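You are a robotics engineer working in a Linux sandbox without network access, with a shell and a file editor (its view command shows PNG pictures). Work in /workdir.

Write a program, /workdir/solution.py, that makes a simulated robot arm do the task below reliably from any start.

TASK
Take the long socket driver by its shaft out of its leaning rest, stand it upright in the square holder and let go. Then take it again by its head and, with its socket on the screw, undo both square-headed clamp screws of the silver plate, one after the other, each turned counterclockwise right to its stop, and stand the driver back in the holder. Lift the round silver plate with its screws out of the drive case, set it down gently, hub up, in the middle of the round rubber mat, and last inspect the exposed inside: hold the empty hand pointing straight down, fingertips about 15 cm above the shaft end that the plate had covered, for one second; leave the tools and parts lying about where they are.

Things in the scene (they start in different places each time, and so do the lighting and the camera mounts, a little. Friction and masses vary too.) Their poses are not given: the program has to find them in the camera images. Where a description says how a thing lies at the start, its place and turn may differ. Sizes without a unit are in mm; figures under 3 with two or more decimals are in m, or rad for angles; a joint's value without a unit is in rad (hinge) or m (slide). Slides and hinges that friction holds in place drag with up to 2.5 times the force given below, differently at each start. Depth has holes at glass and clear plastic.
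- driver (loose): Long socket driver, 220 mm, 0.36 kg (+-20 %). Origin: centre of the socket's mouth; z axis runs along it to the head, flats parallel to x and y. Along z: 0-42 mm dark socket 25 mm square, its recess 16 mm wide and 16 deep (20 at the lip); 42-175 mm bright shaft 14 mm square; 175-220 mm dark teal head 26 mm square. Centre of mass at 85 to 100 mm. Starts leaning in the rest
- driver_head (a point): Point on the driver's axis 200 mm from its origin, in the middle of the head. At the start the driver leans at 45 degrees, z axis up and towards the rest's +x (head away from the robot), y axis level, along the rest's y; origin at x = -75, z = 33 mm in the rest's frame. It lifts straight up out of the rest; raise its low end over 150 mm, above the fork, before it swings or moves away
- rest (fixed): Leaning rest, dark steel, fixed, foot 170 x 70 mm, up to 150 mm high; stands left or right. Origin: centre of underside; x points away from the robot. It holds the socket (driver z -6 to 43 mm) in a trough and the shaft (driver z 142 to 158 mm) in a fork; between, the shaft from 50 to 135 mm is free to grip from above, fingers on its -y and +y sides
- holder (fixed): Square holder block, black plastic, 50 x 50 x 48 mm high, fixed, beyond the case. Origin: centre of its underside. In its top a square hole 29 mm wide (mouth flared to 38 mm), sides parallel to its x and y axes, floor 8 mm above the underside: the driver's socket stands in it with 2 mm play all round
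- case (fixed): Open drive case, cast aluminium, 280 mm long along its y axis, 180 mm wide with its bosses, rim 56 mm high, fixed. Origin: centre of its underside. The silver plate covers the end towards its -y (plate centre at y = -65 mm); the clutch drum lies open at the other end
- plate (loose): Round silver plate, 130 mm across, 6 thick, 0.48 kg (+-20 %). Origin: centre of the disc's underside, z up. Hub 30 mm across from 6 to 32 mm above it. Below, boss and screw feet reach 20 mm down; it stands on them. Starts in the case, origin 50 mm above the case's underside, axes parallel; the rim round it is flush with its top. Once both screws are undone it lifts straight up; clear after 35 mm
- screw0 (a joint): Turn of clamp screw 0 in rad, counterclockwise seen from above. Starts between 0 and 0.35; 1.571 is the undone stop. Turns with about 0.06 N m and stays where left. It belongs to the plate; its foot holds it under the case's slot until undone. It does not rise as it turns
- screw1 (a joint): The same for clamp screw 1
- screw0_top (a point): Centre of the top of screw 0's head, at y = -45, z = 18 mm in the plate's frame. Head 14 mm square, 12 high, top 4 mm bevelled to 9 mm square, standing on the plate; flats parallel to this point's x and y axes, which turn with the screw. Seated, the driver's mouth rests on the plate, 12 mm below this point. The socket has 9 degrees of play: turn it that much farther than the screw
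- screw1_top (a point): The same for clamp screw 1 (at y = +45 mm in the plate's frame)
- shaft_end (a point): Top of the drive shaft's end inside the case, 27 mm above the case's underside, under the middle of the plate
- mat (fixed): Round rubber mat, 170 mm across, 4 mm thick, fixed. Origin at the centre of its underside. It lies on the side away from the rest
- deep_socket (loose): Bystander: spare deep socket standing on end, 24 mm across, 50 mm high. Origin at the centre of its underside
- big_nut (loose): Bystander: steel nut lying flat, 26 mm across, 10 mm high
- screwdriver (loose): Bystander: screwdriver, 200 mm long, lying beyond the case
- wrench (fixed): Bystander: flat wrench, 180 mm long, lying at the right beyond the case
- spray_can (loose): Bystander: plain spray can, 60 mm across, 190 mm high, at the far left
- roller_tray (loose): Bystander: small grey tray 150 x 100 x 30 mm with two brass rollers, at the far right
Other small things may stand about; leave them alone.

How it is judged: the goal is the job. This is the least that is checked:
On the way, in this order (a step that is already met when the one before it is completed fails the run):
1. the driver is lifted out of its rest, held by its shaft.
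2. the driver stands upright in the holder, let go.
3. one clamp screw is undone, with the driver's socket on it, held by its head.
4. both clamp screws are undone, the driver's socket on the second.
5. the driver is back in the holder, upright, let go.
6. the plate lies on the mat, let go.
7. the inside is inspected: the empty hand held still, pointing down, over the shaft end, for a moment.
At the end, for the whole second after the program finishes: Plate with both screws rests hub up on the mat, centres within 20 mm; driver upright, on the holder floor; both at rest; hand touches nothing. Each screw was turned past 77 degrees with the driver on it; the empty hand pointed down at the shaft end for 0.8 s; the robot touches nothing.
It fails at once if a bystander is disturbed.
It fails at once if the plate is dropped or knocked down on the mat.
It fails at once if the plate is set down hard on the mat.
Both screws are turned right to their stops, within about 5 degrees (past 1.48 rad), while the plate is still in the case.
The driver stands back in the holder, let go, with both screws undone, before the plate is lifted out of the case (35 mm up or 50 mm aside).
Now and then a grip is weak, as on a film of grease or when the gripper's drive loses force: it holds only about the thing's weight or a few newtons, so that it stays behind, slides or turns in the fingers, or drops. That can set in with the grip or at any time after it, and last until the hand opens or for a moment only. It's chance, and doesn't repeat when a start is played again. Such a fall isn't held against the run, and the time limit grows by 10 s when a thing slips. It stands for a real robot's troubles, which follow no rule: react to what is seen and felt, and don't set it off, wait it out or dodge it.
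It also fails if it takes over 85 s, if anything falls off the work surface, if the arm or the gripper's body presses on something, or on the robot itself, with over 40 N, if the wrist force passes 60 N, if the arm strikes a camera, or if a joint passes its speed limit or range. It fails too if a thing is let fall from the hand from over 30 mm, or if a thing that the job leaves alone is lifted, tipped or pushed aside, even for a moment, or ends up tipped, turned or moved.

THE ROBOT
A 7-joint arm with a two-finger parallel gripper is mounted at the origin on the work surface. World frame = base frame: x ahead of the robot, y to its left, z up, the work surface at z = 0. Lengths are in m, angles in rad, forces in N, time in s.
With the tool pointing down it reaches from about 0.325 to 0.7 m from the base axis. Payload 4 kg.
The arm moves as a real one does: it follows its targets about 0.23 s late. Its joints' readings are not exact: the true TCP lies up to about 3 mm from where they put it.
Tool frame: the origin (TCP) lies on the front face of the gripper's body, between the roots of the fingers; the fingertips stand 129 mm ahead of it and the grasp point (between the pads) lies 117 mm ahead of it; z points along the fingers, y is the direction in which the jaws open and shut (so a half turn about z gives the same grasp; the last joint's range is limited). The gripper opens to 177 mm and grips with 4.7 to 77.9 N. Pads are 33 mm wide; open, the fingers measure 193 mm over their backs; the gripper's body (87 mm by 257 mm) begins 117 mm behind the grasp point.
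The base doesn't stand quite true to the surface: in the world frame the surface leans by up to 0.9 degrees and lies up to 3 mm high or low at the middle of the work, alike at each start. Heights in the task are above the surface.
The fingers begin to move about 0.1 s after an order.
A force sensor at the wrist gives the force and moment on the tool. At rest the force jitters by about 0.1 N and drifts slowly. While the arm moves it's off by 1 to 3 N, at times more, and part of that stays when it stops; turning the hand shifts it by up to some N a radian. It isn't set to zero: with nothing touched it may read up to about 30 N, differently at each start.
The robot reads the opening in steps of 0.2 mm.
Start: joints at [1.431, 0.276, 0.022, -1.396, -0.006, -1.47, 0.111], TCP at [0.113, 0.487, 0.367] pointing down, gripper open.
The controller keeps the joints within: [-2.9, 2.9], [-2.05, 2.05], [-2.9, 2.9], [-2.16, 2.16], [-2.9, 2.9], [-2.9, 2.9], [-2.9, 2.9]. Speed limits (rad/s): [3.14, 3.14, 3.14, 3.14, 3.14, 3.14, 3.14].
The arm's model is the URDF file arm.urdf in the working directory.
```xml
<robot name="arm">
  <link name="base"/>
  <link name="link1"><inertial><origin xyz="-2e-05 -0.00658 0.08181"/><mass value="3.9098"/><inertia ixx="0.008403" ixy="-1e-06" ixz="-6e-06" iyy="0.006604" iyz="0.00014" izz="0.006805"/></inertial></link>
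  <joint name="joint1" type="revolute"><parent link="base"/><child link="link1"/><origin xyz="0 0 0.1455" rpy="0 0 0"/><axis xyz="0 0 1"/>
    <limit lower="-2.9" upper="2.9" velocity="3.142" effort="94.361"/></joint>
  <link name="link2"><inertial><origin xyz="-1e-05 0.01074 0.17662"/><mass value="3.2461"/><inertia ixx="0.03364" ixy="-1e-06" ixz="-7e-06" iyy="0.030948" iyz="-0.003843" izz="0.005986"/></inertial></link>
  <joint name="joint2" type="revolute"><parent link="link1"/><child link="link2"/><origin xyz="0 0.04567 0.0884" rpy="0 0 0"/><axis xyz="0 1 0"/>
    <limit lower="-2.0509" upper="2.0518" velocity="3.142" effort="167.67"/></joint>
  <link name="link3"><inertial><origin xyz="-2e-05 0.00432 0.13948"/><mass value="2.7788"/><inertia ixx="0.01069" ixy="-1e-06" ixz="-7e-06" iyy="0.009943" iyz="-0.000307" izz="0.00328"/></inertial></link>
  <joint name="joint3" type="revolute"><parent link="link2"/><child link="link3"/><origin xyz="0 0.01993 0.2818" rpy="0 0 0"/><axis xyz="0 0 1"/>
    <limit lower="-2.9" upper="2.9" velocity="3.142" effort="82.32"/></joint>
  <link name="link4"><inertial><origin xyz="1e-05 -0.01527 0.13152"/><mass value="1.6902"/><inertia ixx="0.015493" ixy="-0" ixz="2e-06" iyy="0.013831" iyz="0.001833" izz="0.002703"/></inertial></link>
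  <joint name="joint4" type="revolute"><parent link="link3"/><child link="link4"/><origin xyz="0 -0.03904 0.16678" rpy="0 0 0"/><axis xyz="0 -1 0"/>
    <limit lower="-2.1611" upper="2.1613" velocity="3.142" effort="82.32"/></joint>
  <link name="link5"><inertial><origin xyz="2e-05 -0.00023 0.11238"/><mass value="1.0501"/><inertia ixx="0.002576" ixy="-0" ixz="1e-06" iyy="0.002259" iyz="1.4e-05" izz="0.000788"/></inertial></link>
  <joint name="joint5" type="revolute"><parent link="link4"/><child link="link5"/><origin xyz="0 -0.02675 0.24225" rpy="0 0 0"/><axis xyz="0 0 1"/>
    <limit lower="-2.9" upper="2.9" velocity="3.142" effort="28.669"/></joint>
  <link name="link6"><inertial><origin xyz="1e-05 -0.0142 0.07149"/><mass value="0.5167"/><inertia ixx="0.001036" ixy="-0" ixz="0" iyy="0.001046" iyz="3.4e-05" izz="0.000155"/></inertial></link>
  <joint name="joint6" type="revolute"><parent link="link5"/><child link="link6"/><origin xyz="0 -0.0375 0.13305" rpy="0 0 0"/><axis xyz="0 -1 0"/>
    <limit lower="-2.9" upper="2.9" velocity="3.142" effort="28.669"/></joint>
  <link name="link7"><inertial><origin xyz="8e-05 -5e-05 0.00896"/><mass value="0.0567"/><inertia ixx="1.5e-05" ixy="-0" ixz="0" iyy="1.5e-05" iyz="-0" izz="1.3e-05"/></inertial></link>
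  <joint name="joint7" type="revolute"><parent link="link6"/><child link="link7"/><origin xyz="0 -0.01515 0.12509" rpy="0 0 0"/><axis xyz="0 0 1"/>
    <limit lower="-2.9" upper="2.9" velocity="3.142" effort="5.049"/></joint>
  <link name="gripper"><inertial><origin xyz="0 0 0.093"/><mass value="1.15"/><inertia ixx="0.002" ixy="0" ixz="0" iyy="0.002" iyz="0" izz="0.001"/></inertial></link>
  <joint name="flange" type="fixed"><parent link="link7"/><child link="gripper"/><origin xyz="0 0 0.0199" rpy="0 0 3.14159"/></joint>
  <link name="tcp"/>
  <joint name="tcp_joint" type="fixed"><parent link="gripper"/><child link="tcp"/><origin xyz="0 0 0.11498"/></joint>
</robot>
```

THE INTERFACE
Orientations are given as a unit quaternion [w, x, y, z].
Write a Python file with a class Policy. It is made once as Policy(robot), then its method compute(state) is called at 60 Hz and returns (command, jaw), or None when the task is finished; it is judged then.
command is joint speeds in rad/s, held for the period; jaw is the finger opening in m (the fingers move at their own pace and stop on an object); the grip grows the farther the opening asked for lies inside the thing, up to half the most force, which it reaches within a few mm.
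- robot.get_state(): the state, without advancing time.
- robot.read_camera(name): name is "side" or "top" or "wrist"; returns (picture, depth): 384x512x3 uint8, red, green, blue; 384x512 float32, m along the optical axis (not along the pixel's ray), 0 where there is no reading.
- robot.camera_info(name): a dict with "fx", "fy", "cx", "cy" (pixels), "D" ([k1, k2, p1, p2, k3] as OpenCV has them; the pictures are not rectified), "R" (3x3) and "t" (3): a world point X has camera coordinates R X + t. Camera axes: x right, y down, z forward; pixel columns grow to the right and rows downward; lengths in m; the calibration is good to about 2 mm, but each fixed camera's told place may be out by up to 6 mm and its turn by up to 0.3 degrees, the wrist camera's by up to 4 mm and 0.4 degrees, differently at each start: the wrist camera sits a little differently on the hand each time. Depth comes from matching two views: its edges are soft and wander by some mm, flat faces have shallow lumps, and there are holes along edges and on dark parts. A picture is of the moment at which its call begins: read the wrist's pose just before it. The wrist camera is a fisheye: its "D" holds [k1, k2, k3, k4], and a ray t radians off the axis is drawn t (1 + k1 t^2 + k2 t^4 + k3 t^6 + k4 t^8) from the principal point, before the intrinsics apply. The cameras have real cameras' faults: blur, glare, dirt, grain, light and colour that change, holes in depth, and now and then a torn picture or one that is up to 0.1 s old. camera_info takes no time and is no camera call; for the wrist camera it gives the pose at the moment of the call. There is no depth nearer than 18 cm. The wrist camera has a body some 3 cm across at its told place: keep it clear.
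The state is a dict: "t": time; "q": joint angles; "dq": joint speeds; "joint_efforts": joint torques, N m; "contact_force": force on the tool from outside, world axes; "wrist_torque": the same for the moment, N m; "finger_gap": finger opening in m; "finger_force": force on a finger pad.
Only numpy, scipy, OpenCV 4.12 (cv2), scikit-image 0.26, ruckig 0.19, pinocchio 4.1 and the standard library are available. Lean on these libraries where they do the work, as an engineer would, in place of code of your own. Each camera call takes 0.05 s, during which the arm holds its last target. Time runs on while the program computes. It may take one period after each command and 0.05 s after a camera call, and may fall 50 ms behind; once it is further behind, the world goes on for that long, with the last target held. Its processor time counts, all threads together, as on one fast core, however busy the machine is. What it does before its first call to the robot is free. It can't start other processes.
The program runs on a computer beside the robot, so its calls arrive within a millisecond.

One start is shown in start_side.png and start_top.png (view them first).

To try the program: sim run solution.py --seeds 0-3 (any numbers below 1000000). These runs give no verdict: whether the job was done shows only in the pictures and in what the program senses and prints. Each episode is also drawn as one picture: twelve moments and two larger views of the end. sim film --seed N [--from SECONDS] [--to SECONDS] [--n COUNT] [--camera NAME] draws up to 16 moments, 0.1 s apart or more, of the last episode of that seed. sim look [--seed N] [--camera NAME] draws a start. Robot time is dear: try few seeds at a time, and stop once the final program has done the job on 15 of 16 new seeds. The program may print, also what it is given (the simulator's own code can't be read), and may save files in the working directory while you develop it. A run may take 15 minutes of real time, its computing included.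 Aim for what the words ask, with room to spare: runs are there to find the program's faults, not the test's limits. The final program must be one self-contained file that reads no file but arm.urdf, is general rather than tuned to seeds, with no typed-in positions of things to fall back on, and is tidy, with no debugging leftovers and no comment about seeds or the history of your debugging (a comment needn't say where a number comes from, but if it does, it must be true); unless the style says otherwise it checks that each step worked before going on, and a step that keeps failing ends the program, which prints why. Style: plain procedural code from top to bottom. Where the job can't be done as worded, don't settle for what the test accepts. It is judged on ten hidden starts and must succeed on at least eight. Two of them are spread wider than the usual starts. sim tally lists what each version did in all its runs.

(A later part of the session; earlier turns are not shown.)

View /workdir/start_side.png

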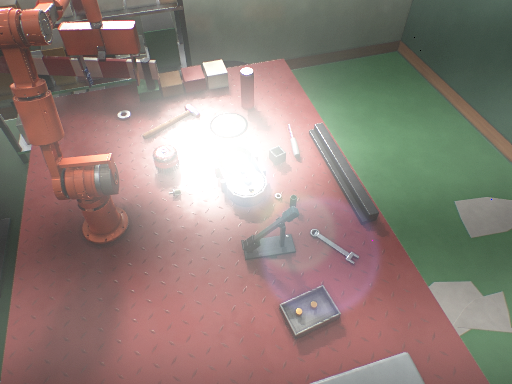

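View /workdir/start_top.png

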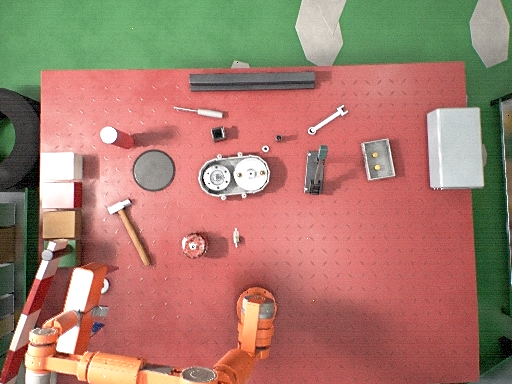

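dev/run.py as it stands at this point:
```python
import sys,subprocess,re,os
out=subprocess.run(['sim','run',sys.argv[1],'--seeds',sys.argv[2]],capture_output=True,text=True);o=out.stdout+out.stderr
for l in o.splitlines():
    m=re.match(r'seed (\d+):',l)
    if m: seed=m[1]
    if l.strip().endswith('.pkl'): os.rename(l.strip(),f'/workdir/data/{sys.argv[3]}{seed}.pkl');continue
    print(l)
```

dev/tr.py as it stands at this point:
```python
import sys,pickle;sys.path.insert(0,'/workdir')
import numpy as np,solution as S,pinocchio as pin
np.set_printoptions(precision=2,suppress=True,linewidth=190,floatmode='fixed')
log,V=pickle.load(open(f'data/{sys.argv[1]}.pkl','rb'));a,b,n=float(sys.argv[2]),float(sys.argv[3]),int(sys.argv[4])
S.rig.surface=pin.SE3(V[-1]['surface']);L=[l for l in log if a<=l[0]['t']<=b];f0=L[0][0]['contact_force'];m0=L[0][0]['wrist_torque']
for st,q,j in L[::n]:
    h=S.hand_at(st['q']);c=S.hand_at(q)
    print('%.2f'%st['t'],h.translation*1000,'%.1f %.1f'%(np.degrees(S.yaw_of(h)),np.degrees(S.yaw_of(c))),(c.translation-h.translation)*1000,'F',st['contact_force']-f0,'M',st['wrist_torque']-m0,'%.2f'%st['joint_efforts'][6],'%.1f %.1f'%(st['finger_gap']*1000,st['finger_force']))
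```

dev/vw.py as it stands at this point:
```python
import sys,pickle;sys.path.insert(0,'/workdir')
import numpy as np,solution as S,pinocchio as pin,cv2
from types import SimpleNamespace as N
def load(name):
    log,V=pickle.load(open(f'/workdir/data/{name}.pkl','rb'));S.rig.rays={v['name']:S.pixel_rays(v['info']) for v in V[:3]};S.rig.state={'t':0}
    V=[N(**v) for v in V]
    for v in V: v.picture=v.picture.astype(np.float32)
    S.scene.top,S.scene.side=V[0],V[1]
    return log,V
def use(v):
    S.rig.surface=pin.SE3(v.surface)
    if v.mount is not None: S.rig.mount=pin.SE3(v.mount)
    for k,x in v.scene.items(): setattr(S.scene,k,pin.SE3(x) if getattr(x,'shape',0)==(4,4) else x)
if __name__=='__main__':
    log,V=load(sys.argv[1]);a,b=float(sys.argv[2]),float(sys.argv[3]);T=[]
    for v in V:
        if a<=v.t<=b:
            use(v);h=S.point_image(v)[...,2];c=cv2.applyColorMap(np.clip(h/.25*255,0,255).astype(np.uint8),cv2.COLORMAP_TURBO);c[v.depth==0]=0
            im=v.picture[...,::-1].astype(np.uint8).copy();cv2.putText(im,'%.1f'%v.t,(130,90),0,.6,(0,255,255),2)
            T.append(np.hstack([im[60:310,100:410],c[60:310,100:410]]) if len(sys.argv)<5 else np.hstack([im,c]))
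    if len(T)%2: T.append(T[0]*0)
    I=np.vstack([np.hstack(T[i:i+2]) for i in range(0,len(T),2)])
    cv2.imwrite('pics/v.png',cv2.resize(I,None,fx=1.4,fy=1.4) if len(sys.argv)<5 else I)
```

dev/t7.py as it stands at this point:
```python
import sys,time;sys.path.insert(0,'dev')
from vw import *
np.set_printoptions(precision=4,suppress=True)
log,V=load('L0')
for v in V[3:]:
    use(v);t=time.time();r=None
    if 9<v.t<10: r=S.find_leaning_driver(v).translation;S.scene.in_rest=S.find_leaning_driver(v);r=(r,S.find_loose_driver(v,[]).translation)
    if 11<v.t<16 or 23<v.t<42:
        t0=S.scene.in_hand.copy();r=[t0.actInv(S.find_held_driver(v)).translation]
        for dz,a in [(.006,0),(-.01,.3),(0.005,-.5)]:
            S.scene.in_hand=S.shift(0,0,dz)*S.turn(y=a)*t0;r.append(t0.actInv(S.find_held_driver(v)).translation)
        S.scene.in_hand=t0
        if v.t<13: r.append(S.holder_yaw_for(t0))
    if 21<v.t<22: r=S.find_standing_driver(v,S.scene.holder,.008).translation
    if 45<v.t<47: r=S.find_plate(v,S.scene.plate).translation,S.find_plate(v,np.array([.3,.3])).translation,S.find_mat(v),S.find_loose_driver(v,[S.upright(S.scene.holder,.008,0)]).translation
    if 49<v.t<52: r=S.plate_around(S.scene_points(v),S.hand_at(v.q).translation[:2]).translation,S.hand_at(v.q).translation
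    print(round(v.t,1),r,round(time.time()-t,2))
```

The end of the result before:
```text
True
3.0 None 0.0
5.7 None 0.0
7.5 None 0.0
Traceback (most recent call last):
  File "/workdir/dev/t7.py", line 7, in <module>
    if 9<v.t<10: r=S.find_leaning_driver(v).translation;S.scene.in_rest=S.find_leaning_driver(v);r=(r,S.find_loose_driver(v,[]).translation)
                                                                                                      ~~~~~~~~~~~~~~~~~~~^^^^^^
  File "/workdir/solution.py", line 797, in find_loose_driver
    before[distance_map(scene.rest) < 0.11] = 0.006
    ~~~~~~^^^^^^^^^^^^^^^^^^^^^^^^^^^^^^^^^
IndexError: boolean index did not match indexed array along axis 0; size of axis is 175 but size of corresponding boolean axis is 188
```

```bash
cd /workdir; wc -l solution.py; sed -i 's/use(v);t=time.time();r=None/use(v);S.scene.heights=S.height_map(S.points_of(V[0]));[S.add_to_map(w) for w in V[3:7]];t=time.time();r=None/' dev/t7.py; python dev/t7.py; python dev/run.py dev/logged.py 1,2,3,6 L
```

```text
1260 solution.py
3.0 None 0.0
5.7 None 0.0
7.5 None 0.0
9.3 (array([0.423 , 0.2364, 0.0314]), array([0.4228, 0.2368, 0.0314])) 0.39
seed 1: ran (36.23 s, 0.28 s of it while the program computed)
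  peaks (forces smoothed over 0.04 s; joint_speed as a share of its limit): {'wrist_N': 11.47, 'joint_speed': 0.72}
  printed:
      7.5 s  measured the plate, its screws and the holder
     12.3 s  holding the driver by its shaft
     17.5 s  stood the driver in the holder
     22.1 s  holding the driver by its head
     23.9 s  plate moved [-1.3918  1.2835] 0.1
     30.0 s  turned 133.3 extra 0.13
     30.3 s  taking a fresh grip
     31.6 s  turned 123.4 extra 0.00
     31.9 s  taking a fresh grip
     33.1 s  turned 114.4 extra 0.00
     33.4 s  taking a fresh grip
     34.6 s  turned 105.2 extra 0.00
     34.9 s  stopped: screw 1 does not come to its stop
seed 2: ran (16.63 s, 0.75 s of it while the program computed)
  peaks (forces smoothed over 0.04 s; joint_speed as a share of its limit): {'wrist_N': 3.27, 'joint_speed': 0.72}
  printed:
      7.2 s  measured the plate, its screws and the holder
     11.6 s  slip of the driver: the grip is weak
     14.8 s  the driver lies at [0.407  0.3658 0.0324] [0.7083 0.0409 0.7048]
     14.8 s  stopped: the driver lies where it cannot be grasped
seed 3: ran (61.1 s, 0.45 s of it while the program computed)
  peaks (forces smoothed over 0.04 s; joint_speed as a share of its limit): {'wrist_N': 25.06, 'joint_speed': 0.71}
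  printed:
      7.2 s  measured the plate, its screws and the holder
     12.5 s  holding the driver by its shaft
     19.5 s  stood the driver in the holder
     24.1 s  holding the driver by its head
     26.2 s  plate moved [-0.933   0.0149] 0.1
     31.7 s  turned 119.4 extra 0.22
     32.0 s  screw 1 is at its stop
     34.7 s  plate moved [ 1.8677 -0.6221] 7.1
     40.9 s  turned 124.3 extra 0.22
     41.2 s  screw 0 is at its stop
     46.1 s  stood the driver in the holder
     53.4 s  slip of the plate: it sticks
     59.6 s  stopped: the plate is not seen lying hub up
seed 6: ran (13.51 s, 0.29 s of it while the program computed)
  peaks (forces smoothed over 0.04 s; joint_speed as a share of its limit): {'wrist_N': 5.52, 'joint_speed': 0.71}
  printed:
      7.1 s  measured the plate, its screws and the holder
     12.0 s  holding the driver by its shaft
     12.1 s  stopped: the driver cannot be stood in the holder as it is held
seed 1 drawn, picture: /workdir/pics/film_24_1.png
seed 2 drawn, picture: /workdir/pics/film_24_2.png
seed 3 drawn, picture: /workdir/pics/film_24_3.png
seed 6 drawn, picture: /workdir/pics/film_24_6.png
4 run
Traceback (most recent call last):
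  File "/workdir/dev/t7.py", line 11, in <module>
    S.scene.in_hand=S.shift(0,0,dz)*S.turn(y=a)*t0;r.append(t0.actInv(S.find_held_driver(v)).translation)
                                                                      ~~~~~~~~~~~~~~~~~~^^^
  File "/workdir/solution.py", line 746, in find_held_driver
    driver = best_fit(view, points, guesses, freedoms)
  File "/workdir/solution.py", line 720, in best_fit
    score, driver = max((fit_driver(view, points, guess, freedoms) for guess in guesses),
                    ~~~^^^^^^^^^^^^^^^^^^^^^^^^^^^^^^^^^^^^^^^^^^^^^^^^^^^^^^^^^^^^^^^^^^
  File "/workdir/solution.py", line 720, in <genexpr>
    score, driver = max((fit_driver(view, points, guess, freedoms) for guess in guesses),
                         ~~~~~~~~~~^^^^^^^^^^^^^^^^^^^^^^^^^^^^^^^
  File "/workdir/solution.py", line 708, in fit_driver
    amounts = optimize.least_squares(
              ~~~~~~~~~~~~~~~~~~~~~~^
  File "/workdir/solution.py", line 709, in <lambda>
    lambda a: np.r_[driver_misfit(pose_for(a), near, eye), 0.1 * a], amounts,
                    ~~~~~~~~~~~~~^^^^^^^^^^^^^^^^^^^^^^^^
  File "/workdir/solution.py", line 679, in driver_misfit
    distances.append(np.hypot(length(np.maximum(outside, 0)), np.minimum(outside[:, facing].max(axis=1), 0)))
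                                                                         ~~~~~~~~~~~~~~~~~~~~~~^^^^^^^^
ValueError: zero-size array to reduction operation maximum which has no identity
```

```bash
cd /workdir; python dev/tr.py L1 26.5 30.4 6 | cut -c1-150; echo; python dev/tr.py L3 28.9 32 6;echo; python dev/tr.py L3 38 41.3 6; python dev/tr.py L3 51.9 53.6 4; python dev/tr.py L2 10.6 11.8 3; python dev/vw.py L3 25 60
```

View /workdir/pics/v.png

```text
26.50 [541.97 -73.02 249.18] -56.9 -56.9 [-0.16 -0.40 -1.76] F [0.00 0.00 0.00] M [0.00 0.00 0.00] 0.15 25.9 38.9
26.60 [542.36 -73.39 248.78] -56.9 -56.9 [-0.55 -0.03  0.02] F [-1.63  0.69 12.17] M [0.15 0.57 0.00] 0.17 25.9 38.9
26.70 [542.45 -73.19 248.74] -56.8 -56.7 [-0.64 -0.22  0.27] F [-2.71  0.36 14.90] M [ 0.03  0.81 -0.07] 0.15 25.9 39.0
26.80 [542.46 -73.29 248.74] -56.8 -54.6 [-0.63 -0.11  1.05] F [-2.40  0.52 15.25] M [ 0.15  0.74 -0.05] -0.16 25.9 39.0
26.90 [542.55 -73.20 248.77] -54.9 -50.2 [-0.68 -0.16  1.73] F [-1.63  1.29 13.82] M [ 0.37  0.23 -0.09] -0.27 25.9 38.9
27.00 [542.78 -73.01 248.90] -50.5 -43.7 [-0.86 -0.30  1.29] F [-0.18  0.35  6.41] M [ 0.04  0.03 -0.08] -0.23 25.9 38.9
27.10 [542.94 -73.47 248.86] -44.2 -36.8 [-0.97  0.21  0.39] F [-1.48 -0.52  7.87] M [-0.06  0.13 -0.20] -0.31 25.9 38.9
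27.20 [543.11 -73.77 248.82] -37.3 -30.0 [-1.09  0.58  0.07] F [-0.97  0.16 11.23] M [ 0.18  0.29 -0.26] -0.37 25.9 38.9
27.30 [543.17 -73.71 248.82] -30.3 -23.1 [-1.12  0.58  0.12] F [-1.31 -0.03 11.73] M [ 0.14  0.36 -0.30] -0.37 25.9 38.9
27.40 [543.20 -73.63 248.84] -23.3 -16.2 [-1.13  0.58  0.14] F [-1.17  0.55 11.19] M [ 0.11  0.35 -0.31] -0.37 25.9 38.9
27.50 [543.24 -73.56 248.85] -16.4 -9.3 [-1.14  0.58 -0.02] F [-1.18 -0.59 11.74] M [ 0.11  0.35 -0.33] -0.37 25.9 38.9
27.60 [543.25 -73.52 248.85] -9.5 -2.5 [-1.14  0.62  0.07] F [-0.10  0.43 12.47] M [ 0.13  0.28 -0.36] -0.39 25.9 38.9
27.70 [543.04 -73.47 248.81] -2.7 4.2 [-0.94  0.65  0.72] F [-0.62 -0.18 16.62] M [ 0.20  0.14 -0.41] -0.42 25.9 38.9
27.80 [543.00 -73.35 248.90] 3.9 9.0 [-0.90  0.58  1.24] F [-1.96 -1.48 10.55] M [ 0.04  0.28 -0.35] -0.37 25.9 38.9
27.90 [542.49 -73.52 248.99] 8.6 11.7 [-0.40  0.78  0.46] F [ 0.60 -0.50  4.46] M [ 0.01 -0.05 -0.35] -0.32 25.9 38.9
28.00 [542.46 -73.56 248.95] 11.4 14.0 [-0.38  0.85 -0.64] F [ 0.41 -0.53  7.80] M [ 0.14  0.00 -0.36] -0.36 25.9 38.9
28.10 [542.51 -73.35 248.92] 13.7 16.3 [-0.43  0.66 -0.99] F [ 0.71  0.20 11.21] M [ 0.05  0.06 -0.38] -0.37 25.9 38.9
28.20 [542.69 -73.23 248.90] 15.9 18.5 [-0.62  0.56 -0.85] F [-0.91  0.29 12.16] M [ 0.09  0.38 -0.38] -0.39 25.9 39.0
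28.30 [542.64 -73.21 248.92] 18.1 20.8 [-0.58  0.57 -0.74] F [-0.33 -0.74 11.05] M [ 0.06  0.32 -0.39] -0.38 25.9 39.0
28.40 [542.63 -73.20 248.93] 20.4 23.1 [-0.58  0.58 -0.81] F [-0.41 -0.74 10.89] M [ 0.04  0.29 -0.38] -0.37 25.9 39.0
28.50 [542.63 -73.18 248.93] 22.7 25.4 [-0.59  0.59 -0.84] F [ 0.75 -0.23 11.92] M [ 0.04  0.29 -0.39] -0.37 25.9 39.0
28.60 [542.63 -73.16 248.94] 24.9 27.7 [-0.60  0.59 -0.74] F [-0.49 -0.90 11.28] M [ 0.04  0.29 -0.40] -0.37 25.9 39.0
28.70 [542.61 -73.15 248.94] 27.2 30.0 [-0.60  0.59 -0.78] F [-0.64 -0.74 10.65] M [ 0.01  0.25 -0.37] -0.37 25.9 39.0
28.80 [542.62 -73.13 248.94] 29.5 32.3 [-0.62  0.60 -0.74] F [ 0.06  0.35 11.43] M [ 0.04  0.24 -0.45] -0.43 25.9 39.0
28.90 [542.62 -73.12 248.95] 31.8 34.6 [-0.63  0.61 -0.72] F [-0.17 -0.67 11.22] M [ 0.01  0.23 -0.50] -0.49 25.9 39.0
29.00 [542.30 -73.21 248.94] 34.1 36.9 [-0.33  0.72 -0.70] F [-0.18  0.03 12.12] M [-0.01  0.51 -0.48] -0.48 25.9 39.0
29.10 [541.68 -73.70 248.94] 36.3 39.2 [ 0.28  1.24 -0.60] F [-1.40 -0.17 11.80] M [ 0.08  0.83 -0.48] -0.52 25.9 39.0
29.20 [541.17 -74.35 248.95] 38.5 41.5 [ 0.77  1.90 -0.42] F [-2.55  0.03 12.03] M [ 0.11  1.00 -0.49] -0.54 25.9 39.0
29.30 [540.97 -74.51 248.96] 40.8 43.8 [ 0.95  2.08 -0.36] F [-2.29 -0.65 11.35] M [-0.01  0.98 -0.48] -0.54 25.9 39.0
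29.40 [540.95 -74.49 248.96] 43.0 46.0 [ 0.95  2.08 -0.31] F [-2.00  0.44 11.52] M [-0.03  0.96 -0.57] -0.61 25.9 39.0
29.50 [540.89 -74.51 248.97] 45.3 48.3 [ 0.99  2.12 -0.30] F [-2.03  0.01 10.67] M [-0.07  1.00 -0.52] -0.59 25.9 39.0
29.60 [540.86 -74.52 248.97] 47.6 50.6 [ 1.01  2.14 -0.36] F [-0.82 -0.43 11.29] M [-0.06  0.97 -0.56] -0.62 25.9 39.0
29.70 [540.84 -74.50 248.97] 49.9 52.9 [ 1.01  2.14 -0.34] F [-1.16 -0.24 11.22] M [-0.06  0.99 -0.49] -0.54 25.9 39.0
29.80 [540.80 -74.53 248.97] 52.2 55.2 [ 1.02  2.18 -0.27] F [-2.25 -0.60 11.21] M [-0.10  0.98 -0.49] -0.56 25.9 39.0
29.90 [540.78 -74.50 248.99] 54.5 57.5 [ 1.03  2.16 -0.22] F [-1.68 -0.94 11.19] M [-0.13  0.96 -0.34] -0.38 25.9 39.0
30.00 [540.76 -74.49 248.99] 56.8 56.3 [1.05 2.15 0.01] F [-0.91 -0.20 10.91] M [-0.11  0.94 -0.44] -0.52 25.9 39.0
30.10 [540.76 -74.48 249.00] 57.7 52.8 [1.09 2.12 0.20] F [-1.94 -0.28 10.53] M [-0.20  0.95 -0.13] 0.13 25.9 39.0
30.20 [541.24 -74.75 249.00] 53.4 48.0 [0.65 2.36 0.46] F [-2.33 -0.98 11.44] M [-0.30  0.94 -0.33] 0.01 25.9 39.0
30.30 [541.35 -74.91 248.99] 48.4 47.4 [0.54 2.51 0.50] F [-1.26 -0.26 11.46] M [-0.25  0.91 -0.31] 0.00 25.9 39.0
30.40 [541.41 -75.01 248.99] 46.8 47.4 [0.48 2.61 0.50] F [-1.63 -0.32 11.34] M [-0.19  0.92 -0.39] -0.07 25.9 39.0

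28.91 [509.09  10.51 248.76] -72.3 -72.3 [-0.22 -0.24  0.07] F [0.00 0.00 0.00] M [0.00 0.00 0.00] 0.17 25.9 39.0
29.01 [509.06  10.82 248.76] -72.3 -71.0 [-0.18 -0.54  0.81] F [-0.08 -0.63 -0.96] M [-0.19 -0.01 -0.01] -0.16 25.9 39.0
29.11 [509.00  10.76 248.80] -71.4 -67.4 [-0.08 -0.47  1.41] F [ 1.27 -0.86 -3.82] M [-0.08 -0.40 -0.08] -0.24 25.9 39.0
29.21 [509.17  10.84 248.87] -67.7 -61.5 [-0.19 -0.52  1.02] F [ 1.15 -0.63 -8.15] M [-0.01 -0.77 -0.05] -0.22 25.9 38.9
29.31 [509.42  11.22 248.86] -61.9 -54.6 [-0.36 -0.85  0.53] F [ 1.64  0.48 -5.63] M [ 0.19 -0.71 -0.11] -0.27 25.9 38.9
29.41 [509.50  11.25 248.86] -55.0 -47.7 [-0.38 -0.83  0.22] F [ 1.79  0.32 -6.63] M [ 0.37 -0.73 -0.18] -0.37 25.9 38.9
29.51 [509.63  11.38 248.86] -48.0 -40.8 [-0.45 -0.90 -0.26] F [ 0.50 -0.12 -7.69] M [ 0.39 -0.69 -0.19] -0.37 25.9 38.9
29.61 [509.77  11.51 248.83] -41.0 -34.0 [-0.54 -0.97 -0.74] F [ 1.04  1.17 -6.09] M [ 0.29 -0.49 -0.21] -0.38 25.9 38.9
29.71 [509.93  11.57 248.78] -34.1 -27.1 [-0.66 -0.96 -0.74] F [ 0.78  0.22 -1.91] M [ 0.32 -0.24 -0.24] -0.40 25.9 38.9
29.81 [509.97  11.75 248.78] -27.1 -20.2 [-0.66 -1.06 -0.20] F [ 0.05  0.27 -3.00] M [ 0.25 -0.25 -0.25] -0.40 25.9 38.9
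29.91 [509.94  11.95 248.79] -20.2 -13.3 [-0.62 -1.18  0.15] F [ 3.47 -1.05 -2.32] M [ 0.13 -0.35 -0.24] -0.39 25.9 38.9
30.01 [509.91  12.13 248.80] -13.3 -6.6 [-0.57 -1.28  0.63] F [ 0.58 -0.10 -2.67] M [ 0.03 -0.42 -0.24] -0.40 25.9 38.9
30.11 [509.87  12.21 248.80] -6.8 -1.9 [-0.53 -1.31  0.90] F [ 1.43  0.03 -3.51] M [ 0.02 -0.49 -0.24] -0.37 25.9 38.9
30.21 [509.85  12.26 248.81] -2.0 0.8 [-0.51 -1.33  1.16] F [ 0.98 -0.83 -3.76] M [ 0.02 -0.50 -0.26] -0.38 25.9 38.9
30.31 [509.83  12.29 248.81] 0.8 3.1 [-0.49 -1.33  1.41] F [ 0.44 -1.05 -3.98] M [-0.00 -0.51 -0.26] -0.38 25.9 38.9
30.41 [509.82  12.31 248.81] 3.0 5.4 [-0.48 -1.32  1.58] F [ 1.13 -1.25 -4.19] M [-0.01 -0.50 -0.26] -0.37 25.9 38.9
30.51 [509.75  12.33 248.81] 5.2 7.7 [-0.41 -1.30  1.65] F [ 1.53 -0.35 -4.89] M [-0.01 -0.61 -0.25] -0.38 25.9 38.9
30.61 [509.73  12.36 248.81] 7.5 10.0 [-0.39 -1.31  1.71] F [ 1.31 -1.14 -3.95] M [ 0.00 -0.64 -0.25] -0.38 25.9 38.9
30.71 [509.71  12.36 248.82] 9.7 12.3 [-0.38 -1.29  1.77] F [ 2.29 -0.44 -4.56] M [-0.02 -0.68 -0.26] -0.37 25.9 38.9
30.81 [509.68  12.36 248.83] 12.0 14.6 [-0.36 -1.26  1.74] F [ 1.22  0.29 -4.84] M [-0.01 -0.70 -0.26] -0.37 25.9 38.9
30.91 [509.67  12.38 248.82] 14.3 16.9 [-0.35 -1.25  1.68] F [ 1.77 -0.75 -5.06] M [-0.02 -0.69 -0.26] -0.38 25.9 38.9
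31.01 [509.66  12.39 248.82] 16.6 19.1 [-0.35 -1.24  1.62] F [ 1.90  0.12 -5.30] M [-0.02 -0.68 -0.25] -0.37 25.9 38.9
31.11 [509.65  12.39 248.82] 18.8 21.4 [-0.35 -1.21  1.59] F [ 2.16 -0.20 -4.95] M [-0.01 -0.67 -0.32] -0.42 25.9 38.9
31.21 [509.63  12.32 248.81] 21.1 23.7 [-0.34 -1.11  1.64] F [ 1.32  0.52 -4.25] M [ 0.07 -0.64 -0.39] -0.50 25.9 38.9
31.31 [509.18  12.24 248.81] 23.4 26.0 [ 0.10 -1.01  1.68] F [ 0.63  0.08 -4.45] M [ 0.05 -0.26 -0.37] -0.47 25.9 39.0
31.41 [508.58  12.09 248.80] 25.7 28.3 [ 0.68 -0.83  1.80] F [ 0.03  0.41 -3.25] M [ 0.02  0.08 -0.39] -0.49 25.9 39.0
31.51 [508.15  11.79 248.80] 27.9 30.6 [ 1.10 -0.51  2.05] F [-0.30  1.13 -3.98] M [ 0.01  0.25 -0.39] -0.50 25.9 39.0
31.61 [508.03  11.57 248.82] 30.1 32.9 [ 1.21 -0.26  2.06] F [-0.63  0.49 -4.98] M [ 0.16  0.16 -0.45] -0.55 25.9 39.0
31.71 [507.95  11.57 248.82] 32.4 31.9 [ 1.29 -0.28  0.01] F [-0.47 -0.00 -5.31] M [ 0.11  0.18 -0.50] -0.61 25.9 39.0
31.81 [507.94  11.56 248.82] 33.3 28.4 [ 1.32 -0.30  0.21] F [-0.36  0.17 -5.44] M [ 0.12  0.15 -0.30] -0.04 25.9 39.0
31.91 [507.97  11.63 248.84] 29.2 23.6 [ 1.32 -0.43  0.46] F [ 0.34  0.40 -7.70] M [-0.21  0.02 -0.10] 0.15 25.9 38.9

38.01 [520.58 -79.24 249.26] -76.2 -70.2 [-0.25 -0.37  0.94] F [0.00 0.00 0.00] M [0.00 0.00 0.00] -0.24 25.9 38.9
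38.11 [520.81 -79.09 249.26] -70.7 -63.4 [-0.41 -0.49  0.44] F [-0.89  1.70 -0.98] M [ 0.50 -0.05 -0.01] -0.26 25.9 38.9
38.21 [520.83 -78.96 249.25] -63.9 -56.5 [-0.36 -0.58 -0.24] F [0.48 1.63 0.08] M [ 0.70 -0.06 -0.15] -0.40 25.9 38.9
38.31 [521.05 -78.87 249.24] -56.9 -49.6 [-0.52 -0.63 -0.56] F [-1.79  2.96  1.24] M [ 0.66  0.19 -0.17] -0.42 25.9 38.9
38.41 [521.23 -78.78 249.21] -49.9 -42.7 [-0.65 -0.67 -0.73] F [-2.73  2.79  3.70] M [ 0.67  0.39 -0.18] -0.44 25.9 38.9
38.51 [521.38 -78.65 249.19] -43.0 -35.9 [-0.75 -0.73 -0.36] F [-1.74  0.90  5.81] M [ 0.66  0.52 -0.20] -0.45 25.9 38.9
38.61 [521.39 -78.45 249.20] -36.0 -29.0 [-0.72 -0.87  0.21] F [-1.91  0.17  4.13] M [ 0.54  0.41 -0.18] -0.43 25.9 38.9
38.71 [521.39 -78.26 249.22] -29.1 -22.1 [-0.69 -0.99  0.40] F [-1.34  1.03  2.60] M [ 0.42  0.34 -0.19] -0.43 25.9 38.9
38.81 [521.40 -78.06 249.22] -22.2 -15.2 [-0.67 -1.12  0.42] F [-2.45  0.99  2.30] M [ 0.31  0.32 -0.20] -0.43 25.9 38.9
38.91 [521.39 -77.95 249.21] -15.3 -8.4 [-0.64 -1.15  0.46] F [-3.68 -0.08  3.33] M [ 0.28  0.29 -0.21] -0.43 25.9 38.9
39.01 [521.37 -77.88 249.21] -8.4 -1.5 [-0.62 -1.15  0.57] F [-2.41 -0.18  3.32] M [ 0.27  0.29 -0.23] -0.43 25.9 38.9
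39.11 [521.34 -77.82 249.21] -1.7 4.0 [-0.59 -1.14  0.83] F [-1.22  1.17  4.06] M [ 0.27  0.31 -0.21] -0.43 25.9 39.0
39.21 [521.32 -77.78 249.21] 3.8 7.3 [-0.57 -1.15  1.10] F [-1.33  1.18  4.29] M [ 0.26  0.35 -0.23] -0.42 25.9 39.0
39.31 [521.30 -77.75 249.20] 7.1 9.6 [-0.56 -1.16  1.32] F [-1.73  0.89  3.33] M [ 0.27  0.37 -0.23] -0.42 25.9 39.0
39.41 [521.29 -77.73 249.20] 9.5 11.9 [-0.55 -1.15  1.53] F [-1.93  0.87  4.03] M [ 0.27  0.40 -0.22] -0.43 25.9 39.0
39.51 [521.20 -77.70 249.23] 11.7 14.2 [-0.47 -1.15  1.63] F [-1.24  0.56  1.85] M [ 0.20  0.24 -0.23] -0.42 25.9 39.0
39.61 [521.16 -77.68 249.23] 13.9 16.5 [-0.44 -1.15  1.42] F [-1.26  0.77  1.43] M [ 0.19  0.21 -0.24] -0.42 25.9 39.0
39.71 [521.15 -77.67 249.23] 16.1 18.8 [-0.44 -1.13  1.22] F [-2.01  0.68  1.63] M [ 0.18  0.23 -0.23] -0.42 25.9 39.0
39.81 [521.14 -77.66 249.23] 18.4 21.0 [-0.43 -1.12  1.09] F [-2.36  0.85  2.06] M [ 0.20  0.27 -0.24] -0.41 25.9 39.0
39.91 [521.13 -77.64 249.22] 20.7 23.3 [-0.43 -1.12  0.92] F [-1.86  1.12  2.18] M [ 0.19  0.30 -0.24] -0.41 25.9 39.0
40.01 [521.11 -77.63 249.22] 23.0 25.6 [-0.42 -1.11  0.92] F [-1.74  0.86  3.20] M [ 0.19  0.34 -0.25] -0.42 25.9 39.0
40.11 [521.10 -77.61 249.22] 25.3 27.9 [-0.43 -1.10  0.96] F [-1.43  0.69  2.58] M [ 0.21  0.39 -0.25] -0.42 25.9 39.0
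40.21 [521.09 -77.60 249.21] 27.5 30.2 [-0.42 -1.09  1.03] F [-2.02  0.62  3.32] M [ 0.23  0.43 -0.33] -0.51 25.9 39.0
40.31 [521.15 -77.61 249.23] 29.8 32.5 [-0.50 -1.06  1.10] F [-0.60  0.66  1.42] M [ 0.13 -0.07 -0.30] -0.48 25.9 38.9
40.41 [522.29 -77.54 249.24] 32.1 34.8 [-1.65 -1.10  0.79] F [-0.68  0.76  1.21] M [ 0.18 -0.02 -0.28] -0.48 25.9 39.0
40.51 [522.91 -77.46 249.26] 34.4 37.1 [-2.29 -1.16  0.40] F [0.54 0.77 0.62] M [ 0.18 -0.60 -0.31] -0.50 25.9 38.9
40.61 [522.99 -77.30 249.27] 36.7 39.4 [-2.38 -1.30 -0.02] F [-0.35  0.52 -0.07] M [ 0.28 -0.81 -0.38] -0.54 25.9 38.9
40.71 [523.30 -76.99 249.26] 39.0 41.7 [-2.71 -1.60 -0.36] F [0.41 1.11 1.62] M [ 0.45 -0.71 -0.41] -0.59 25.9 38.9
40.81 [523.62 -76.67 249.26] 41.3 44.0 [-3.05 -1.90 -0.53] F [1.26 2.37 2.16] M [ 0.71 -0.83 -0.40] -0.58 25.9 38.9
40.91 [523.65 -76.57 249.26] 43.6 46.3 [-3.09 -1.98 -0.51] F [0.81 2.49 2.45] M [ 0.65 -0.76 -0.45] -0.62 25.9 38.9
41.01 [523.82 -76.26 249.25] 45.4 42.0 [-3.23 -2.32  0.11] F [1.75 2.55 2.25] M [ 0.84 -1.01 -0.40] -0.58 25.9 38.9
41.11 [523.82 -76.30 249.26] 43.0 36.7 [-3.19 -2.33  0.40] F [1.23 2.03 2.23] M [ 0.67 -1.07 -0.05] 0.13 25.9 38.9
41.21 [523.87 -76.34 249.30] 37.6 34.9 [-3.24 -2.30  0.46] F [2.00 1.79 1.92] M [ 0.59 -1.09 -0.03] 0.14 25.9 38.9
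51.91 [510.90 -34.00 101.35] 134.5 134.5 [ -1.11   0.61 -13.25] F [0.00 0.00 0.00] M [0.00 0.00 0.00] 0.15 55.1 0.0
51.98 [510.54 -33.66  93.08] 134.5 134.5 [ -0.73   0.27 -13.39] F [-0.28 -0.83 -0.52] M [ 0.00  0.01 -0.01] 0.15 55.1 0.0
52.04 [509.98 -33.43  83.87] 134.5 134.5 [-0.17  0.04 -9.33] F [-0.52  0.61 -1.96] M [0.01 0.00 0.01] 0.16 55.1 0.0
52.11 [509.53 -33.37  76.54] 134.5 134.5 [ 0.28 -0.02 -3.39] F [-1.24  0.26 -2.93] M [ 0.01  0.03 -0.01] 0.15 55.1 0.0
52.17 [509.35 -33.35  72.90] 134.5 134.5 [ 0.46 -0.04  0.24] F [-0.66  0.31 -2.80] M [ 0.00  0.02 -0.00] 0.16 55.1 0.0
52.24 [509.70 -33.36  72.35] 134.5 134.5 [ 0.12 -0.03  0.78] F [-0.45  0.30 -1.71] M [-0.00  0.02  0.00] 0.16 55.1 0.0
52.31 [509.84 -33.31  72.37] 134.5 134.5 [-0.02 -0.08  0.77] F [-0.70  0.47 -1.84] M [-0.00  0.02 -0.01] 0.15 55.1 0.0
52.38 [509.84 -33.28  72.41] 134.5 134.5 [-0.02 -0.11  0.73] F [-0.62  0.46 -1.91] M [ 0.00 -0.00 -0.01] 0.15 52.6 0.0
52.44 [509.81 -33.25  72.38] 134.5 134.5 [ 0.01 -0.14  0.76] F [-0.86  0.50 -1.96] M [ 0.01  0.02 -0.01] 0.15 42.6 0.0
52.51 [509.60 -33.40  72.39] 134.5 134.5 [0.22 0.00 0.75] F [ 0.44  0.07 -1.89] M [-0.70  0.24 -0.03] 0.14 30.2 2.3
52.58 [509.41 -33.51  72.38] 134.4 134.5 [0.40 0.12 0.77] F [-0.55  0.22 -2.87] M [-0.11 -0.03 -0.01] 0.15 29.0 39.0
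52.64 [509.41 -33.51  72.38] 134.4 134.5 [0.40 0.12 1.17] F [-0.60  0.49 -2.74] M [ 0.01 -0.01 -0.01] 0.13 29.0 39.0
52.71 [509.41 -33.51  72.38] 134.4 134.5 [0.40 0.12 2.87] F [-0.65  0.47 -2.45] M [ 0.04  0.01 -0.01] 0.11 29.0 39.0
52.77 [509.41 -33.52  72.39] 134.4 134.5 [0.40 0.13 6.41] F [-0.50  0.41 -3.28] M [ 0.00 -0.02 -0.00] 0.08 29.0 39.0
52.84 [509.02 -33.49  73.61] 134.4 134.5 [ 0.79  0.10 10.73] F [ 2.27  0.56 -8.64] M [ 0.01 -0.63 -0.01] 0.04 29.0 38.9
52.91 [508.99 -33.59  78.38] 134.5 134.5 [ 0.82  0.20 13.31] F [  3.91  -1.49 -13.33] M [-0.22 -0.78 -0.00] -0.05 29.0 38.9
52.98 [507.75 -36.29  83.26] 134.2 134.3 [ 0.58  1.02 -1.48] F [  4.25  -4.99 -25.89] M [-1.13 -1.16  0.07] -0.06 29.0 38.9
53.04 [506.87 -40.58  89.03] 134.0 134.3 [ 1.46  5.31 -7.24] F [  5.01  -5.44 -22.84] M [-0.89 -0.95  0.08] -0.07 29.0 38.9
53.11 [505.83 -40.36  88.80] 134.0 134.3 [ 2.57  5.20 -7.47] F [  0.15  -4.03 -20.15] M [-1.26  0.09 -0.02] -0.05 29.0 38.9
53.17 [505.81 -40.22  88.58] 133.7 134.4 [ 2.96  5.51 -9.35] F [ -0.18  -3.22 -13.15] M [-0.98  0.12 -0.00] -0.13 29.0 38.9
53.24 [506.28 -39.16  86.93] 133.4 134.4 [  3.01   5.11 -10.75] F [-3.70  0.10 -2.76] M [-0.33  0.75 -0.21] -0.37 29.0 38.9
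53.31 [509.00 -38.22  83.53] 133.6 134.4 [ 0.70  4.68 -9.70] F [-1.20 -0.54 -0.32] M [-0.74  0.58 -0.23] -0.38 29.0 38.9
53.38 [509.30 -36.38  79.92] 133.9 134.5 [ 0.52  2.99 -6.78] F [-5.30 -0.56  6.63] M [-0.73  1.22 -0.11] -0.24 29.0 39.0
53.44 [509.47 -34.49  77.37] 134.2 134.5 [ 0.35  1.10 -4.23] F [-4.33 -1.01  4.34] M [-0.73  1.05 -0.18] -0.21 29.0 39.0
53.51 [510.25 -33.55  75.97] 134.2 134.5 [-0.44  0.16 -2.83] F [-3.27 -1.09  0.61] M [-0.68  0.65 -0.20] -0.33 29.0 39.0
53.58 [511.52 -31.72  74.97] 134.5 134.5 [-1.71 -1.67 -1.83] F [ 0.07  0.22 -2.48] M [ 0.05  0.01 -0.01] -0.15 35.7 0.0
10.60 [474.90 368.89  96.83] 3.7 3.7 [ 0.77 -0.01  0.51] F [0.00 0.00 0.00] M [0.00 0.00 0.00] 0.15 42.0 0.0
10.65 [475.16 369.01  96.40] 3.7 3.7 [ 0.51 -0.13  0.94] F [ 0.40 -0.05  0.31] M [ 0.00 -0.00  0.01] 0.15 42.0 0.0
10.70 [475.41 369.15  96.51] 3.7 3.7 [ 0.26 -0.27  0.83] F [0.42 0.32 1.19] M [-0.00 -0.02  0.01] 0.15 42.0 0.0
10.75 [475.37 369.11  96.42] 3.7 3.7 [ 0.30 -0.23  0.93] F [ 0.13 -0.07  0.63] M [ 0.00 -0.00  0.01] 0.15 42.0 0.0
10.80 [475.41 369.16  96.50] 3.7 3.7 [ 0.25 -0.27  0.84] F [ 0.16 -0.08  1.26] M [ 0.01 -0.01 -0.00] 0.15 39.8 0.0
10.85 [475.38 369.12  96.42] 3.7 3.7 [ 0.29 -0.24  0.92] F [ 0.12 -0.25  0.83] M [-0.00  0.01  0.01] 0.15 32.4 0.0
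10.90 [475.42 369.15  96.49] 3.7 3.7 [ 0.25 -0.27  0.85] F [ 0.20 -0.10  1.29] M [ 0.01 -0.00 -0.00] 0.15 23.5 0.0
10.95 [475.35 368.97  96.44] 3.7 3.7 [ 0.32 -0.09  0.90] F [ 1.70 -3.06  2.07] M [-0.06 -0.14  0.01] 0.15 14.1 12.2
11.00 [475.40 368.93  96.45] 4.1 3.7 [ 0.26 -0.04  0.90] F [ 0.25 -0.02  1.77] M [-0.04 -0.04  0.04] 0.19 13.9 38.9
11.05 [475.41 368.90  96.46] 4.0 3.7 [ 0.26 -0.01  1.26] F [ 0.17 -0.21  1.16] M [-0.05 -0.00  0.08] 0.23 13.9 38.9
11.10 [475.40 368.88  96.47] 4.0 3.7 [0.26 0.01 2.76] F [ 0.09 -0.36  0.92] M [-0.10 -0.06  0.08] 0.23 13.9 38.9
11.15 [475.40 368.81  96.51] 3.9 3.7 [0.26 0.07 5.91] F [ 0.53 -0.39  1.16] M [-0.11 -0.15  0.05] 0.20 13.9 27.5
11.20 [475.27 368.77  96.69] 3.8 3.9 [ 0.13  0.05 -0.14] F [ 1.13  0.50 -1.29] M [ 0.09 -0.20  0.02] 0.17 13.9 20.4
11.25 [474.76 368.35  98.32] 3.7 3.9 [ 0.63  0.47 -1.77] F [-0.71 -0.31 -0.67] M [0.04 0.04 0.00] 0.14 13.9 19.7
11.30 [474.93 368.37  99.19] 3.8 3.9 [ 0.47  0.45 -2.63] F [-0.22  0.07  1.26] M [0.07 0.04 0.01] 0.06 13.9 19.6
11.35 [474.93 368.39  99.18] 3.8 3.8 [ 0.51  0.44 -2.49] F [ 0.03 -0.17  1.27] M [ 0.02 -0.00  0.00] 0.01 13.9 19.6
11.40 [474.94 368.39  99.18] 3.8 3.8 [ 0.59  0.46 -2.25] F [ 0.02 -0.23  1.53] M [-0.02  0.02  0.01] 0.00 13.9 19.6
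11.45 [474.94 368.38  99.18] 3.8 3.7 [ 0.67  0.49 -2.00] F [-0.06 -0.26  1.57] M [0.00 0.02 0.00] 0.10 13.9 19.6
11.50 [474.97 368.41  99.16] 3.8 3.7 [ 0.69  0.47 -1.84] F [-1.48 -1.17  2.29] M [-0.26  0.31  0.04] 0.20 13.9 19.6
11.55 [475.23 368.56  99.06] 3.8 3.7 [ 0.43  0.32 -1.72] F [-0.86 -1.50  2.54] M [-0.38  0.25  0.08] 0.24 13.9 19.6
11.60 [475.57 368.72  98.89] 3.7 3.7 [ 0.10  0.16 -1.55] F [-0.77 -1.53  2.46] M [-0.38  0.17  0.07] 0.25 13.9 19.6
11.65 [475.82 368.85  98.69] 3.7 3.7 [-0.16  0.04 -1.35] F [-0.43 -1.58  2.55] M [-0.40  0.10  0.09] 0.25 13.9 19.6
11.70 [476.12 369.27  98.40] 3.6 3.7 [-0.46 -0.38 -1.06] F [0.45 0.05 0.87] M [-0.01 -0.04  0.01] 0.15 16.1 0.0
11.75 [476.33 369.90  98.24] 3.6 3.7 [-0.66 -1.01 -0.90] F [0.22 0.34 1.12] M [0.02 0.00 0.01] 0.13 23.5 0.0
11.80 [476.38 369.94  98.09] 3.6 3.7 [-0.71 -1.06 -0.74] F [ 0.02 -0.05  1.07] M [-0.00 -0.02  0.01] 0.11 32.4 0.0
```

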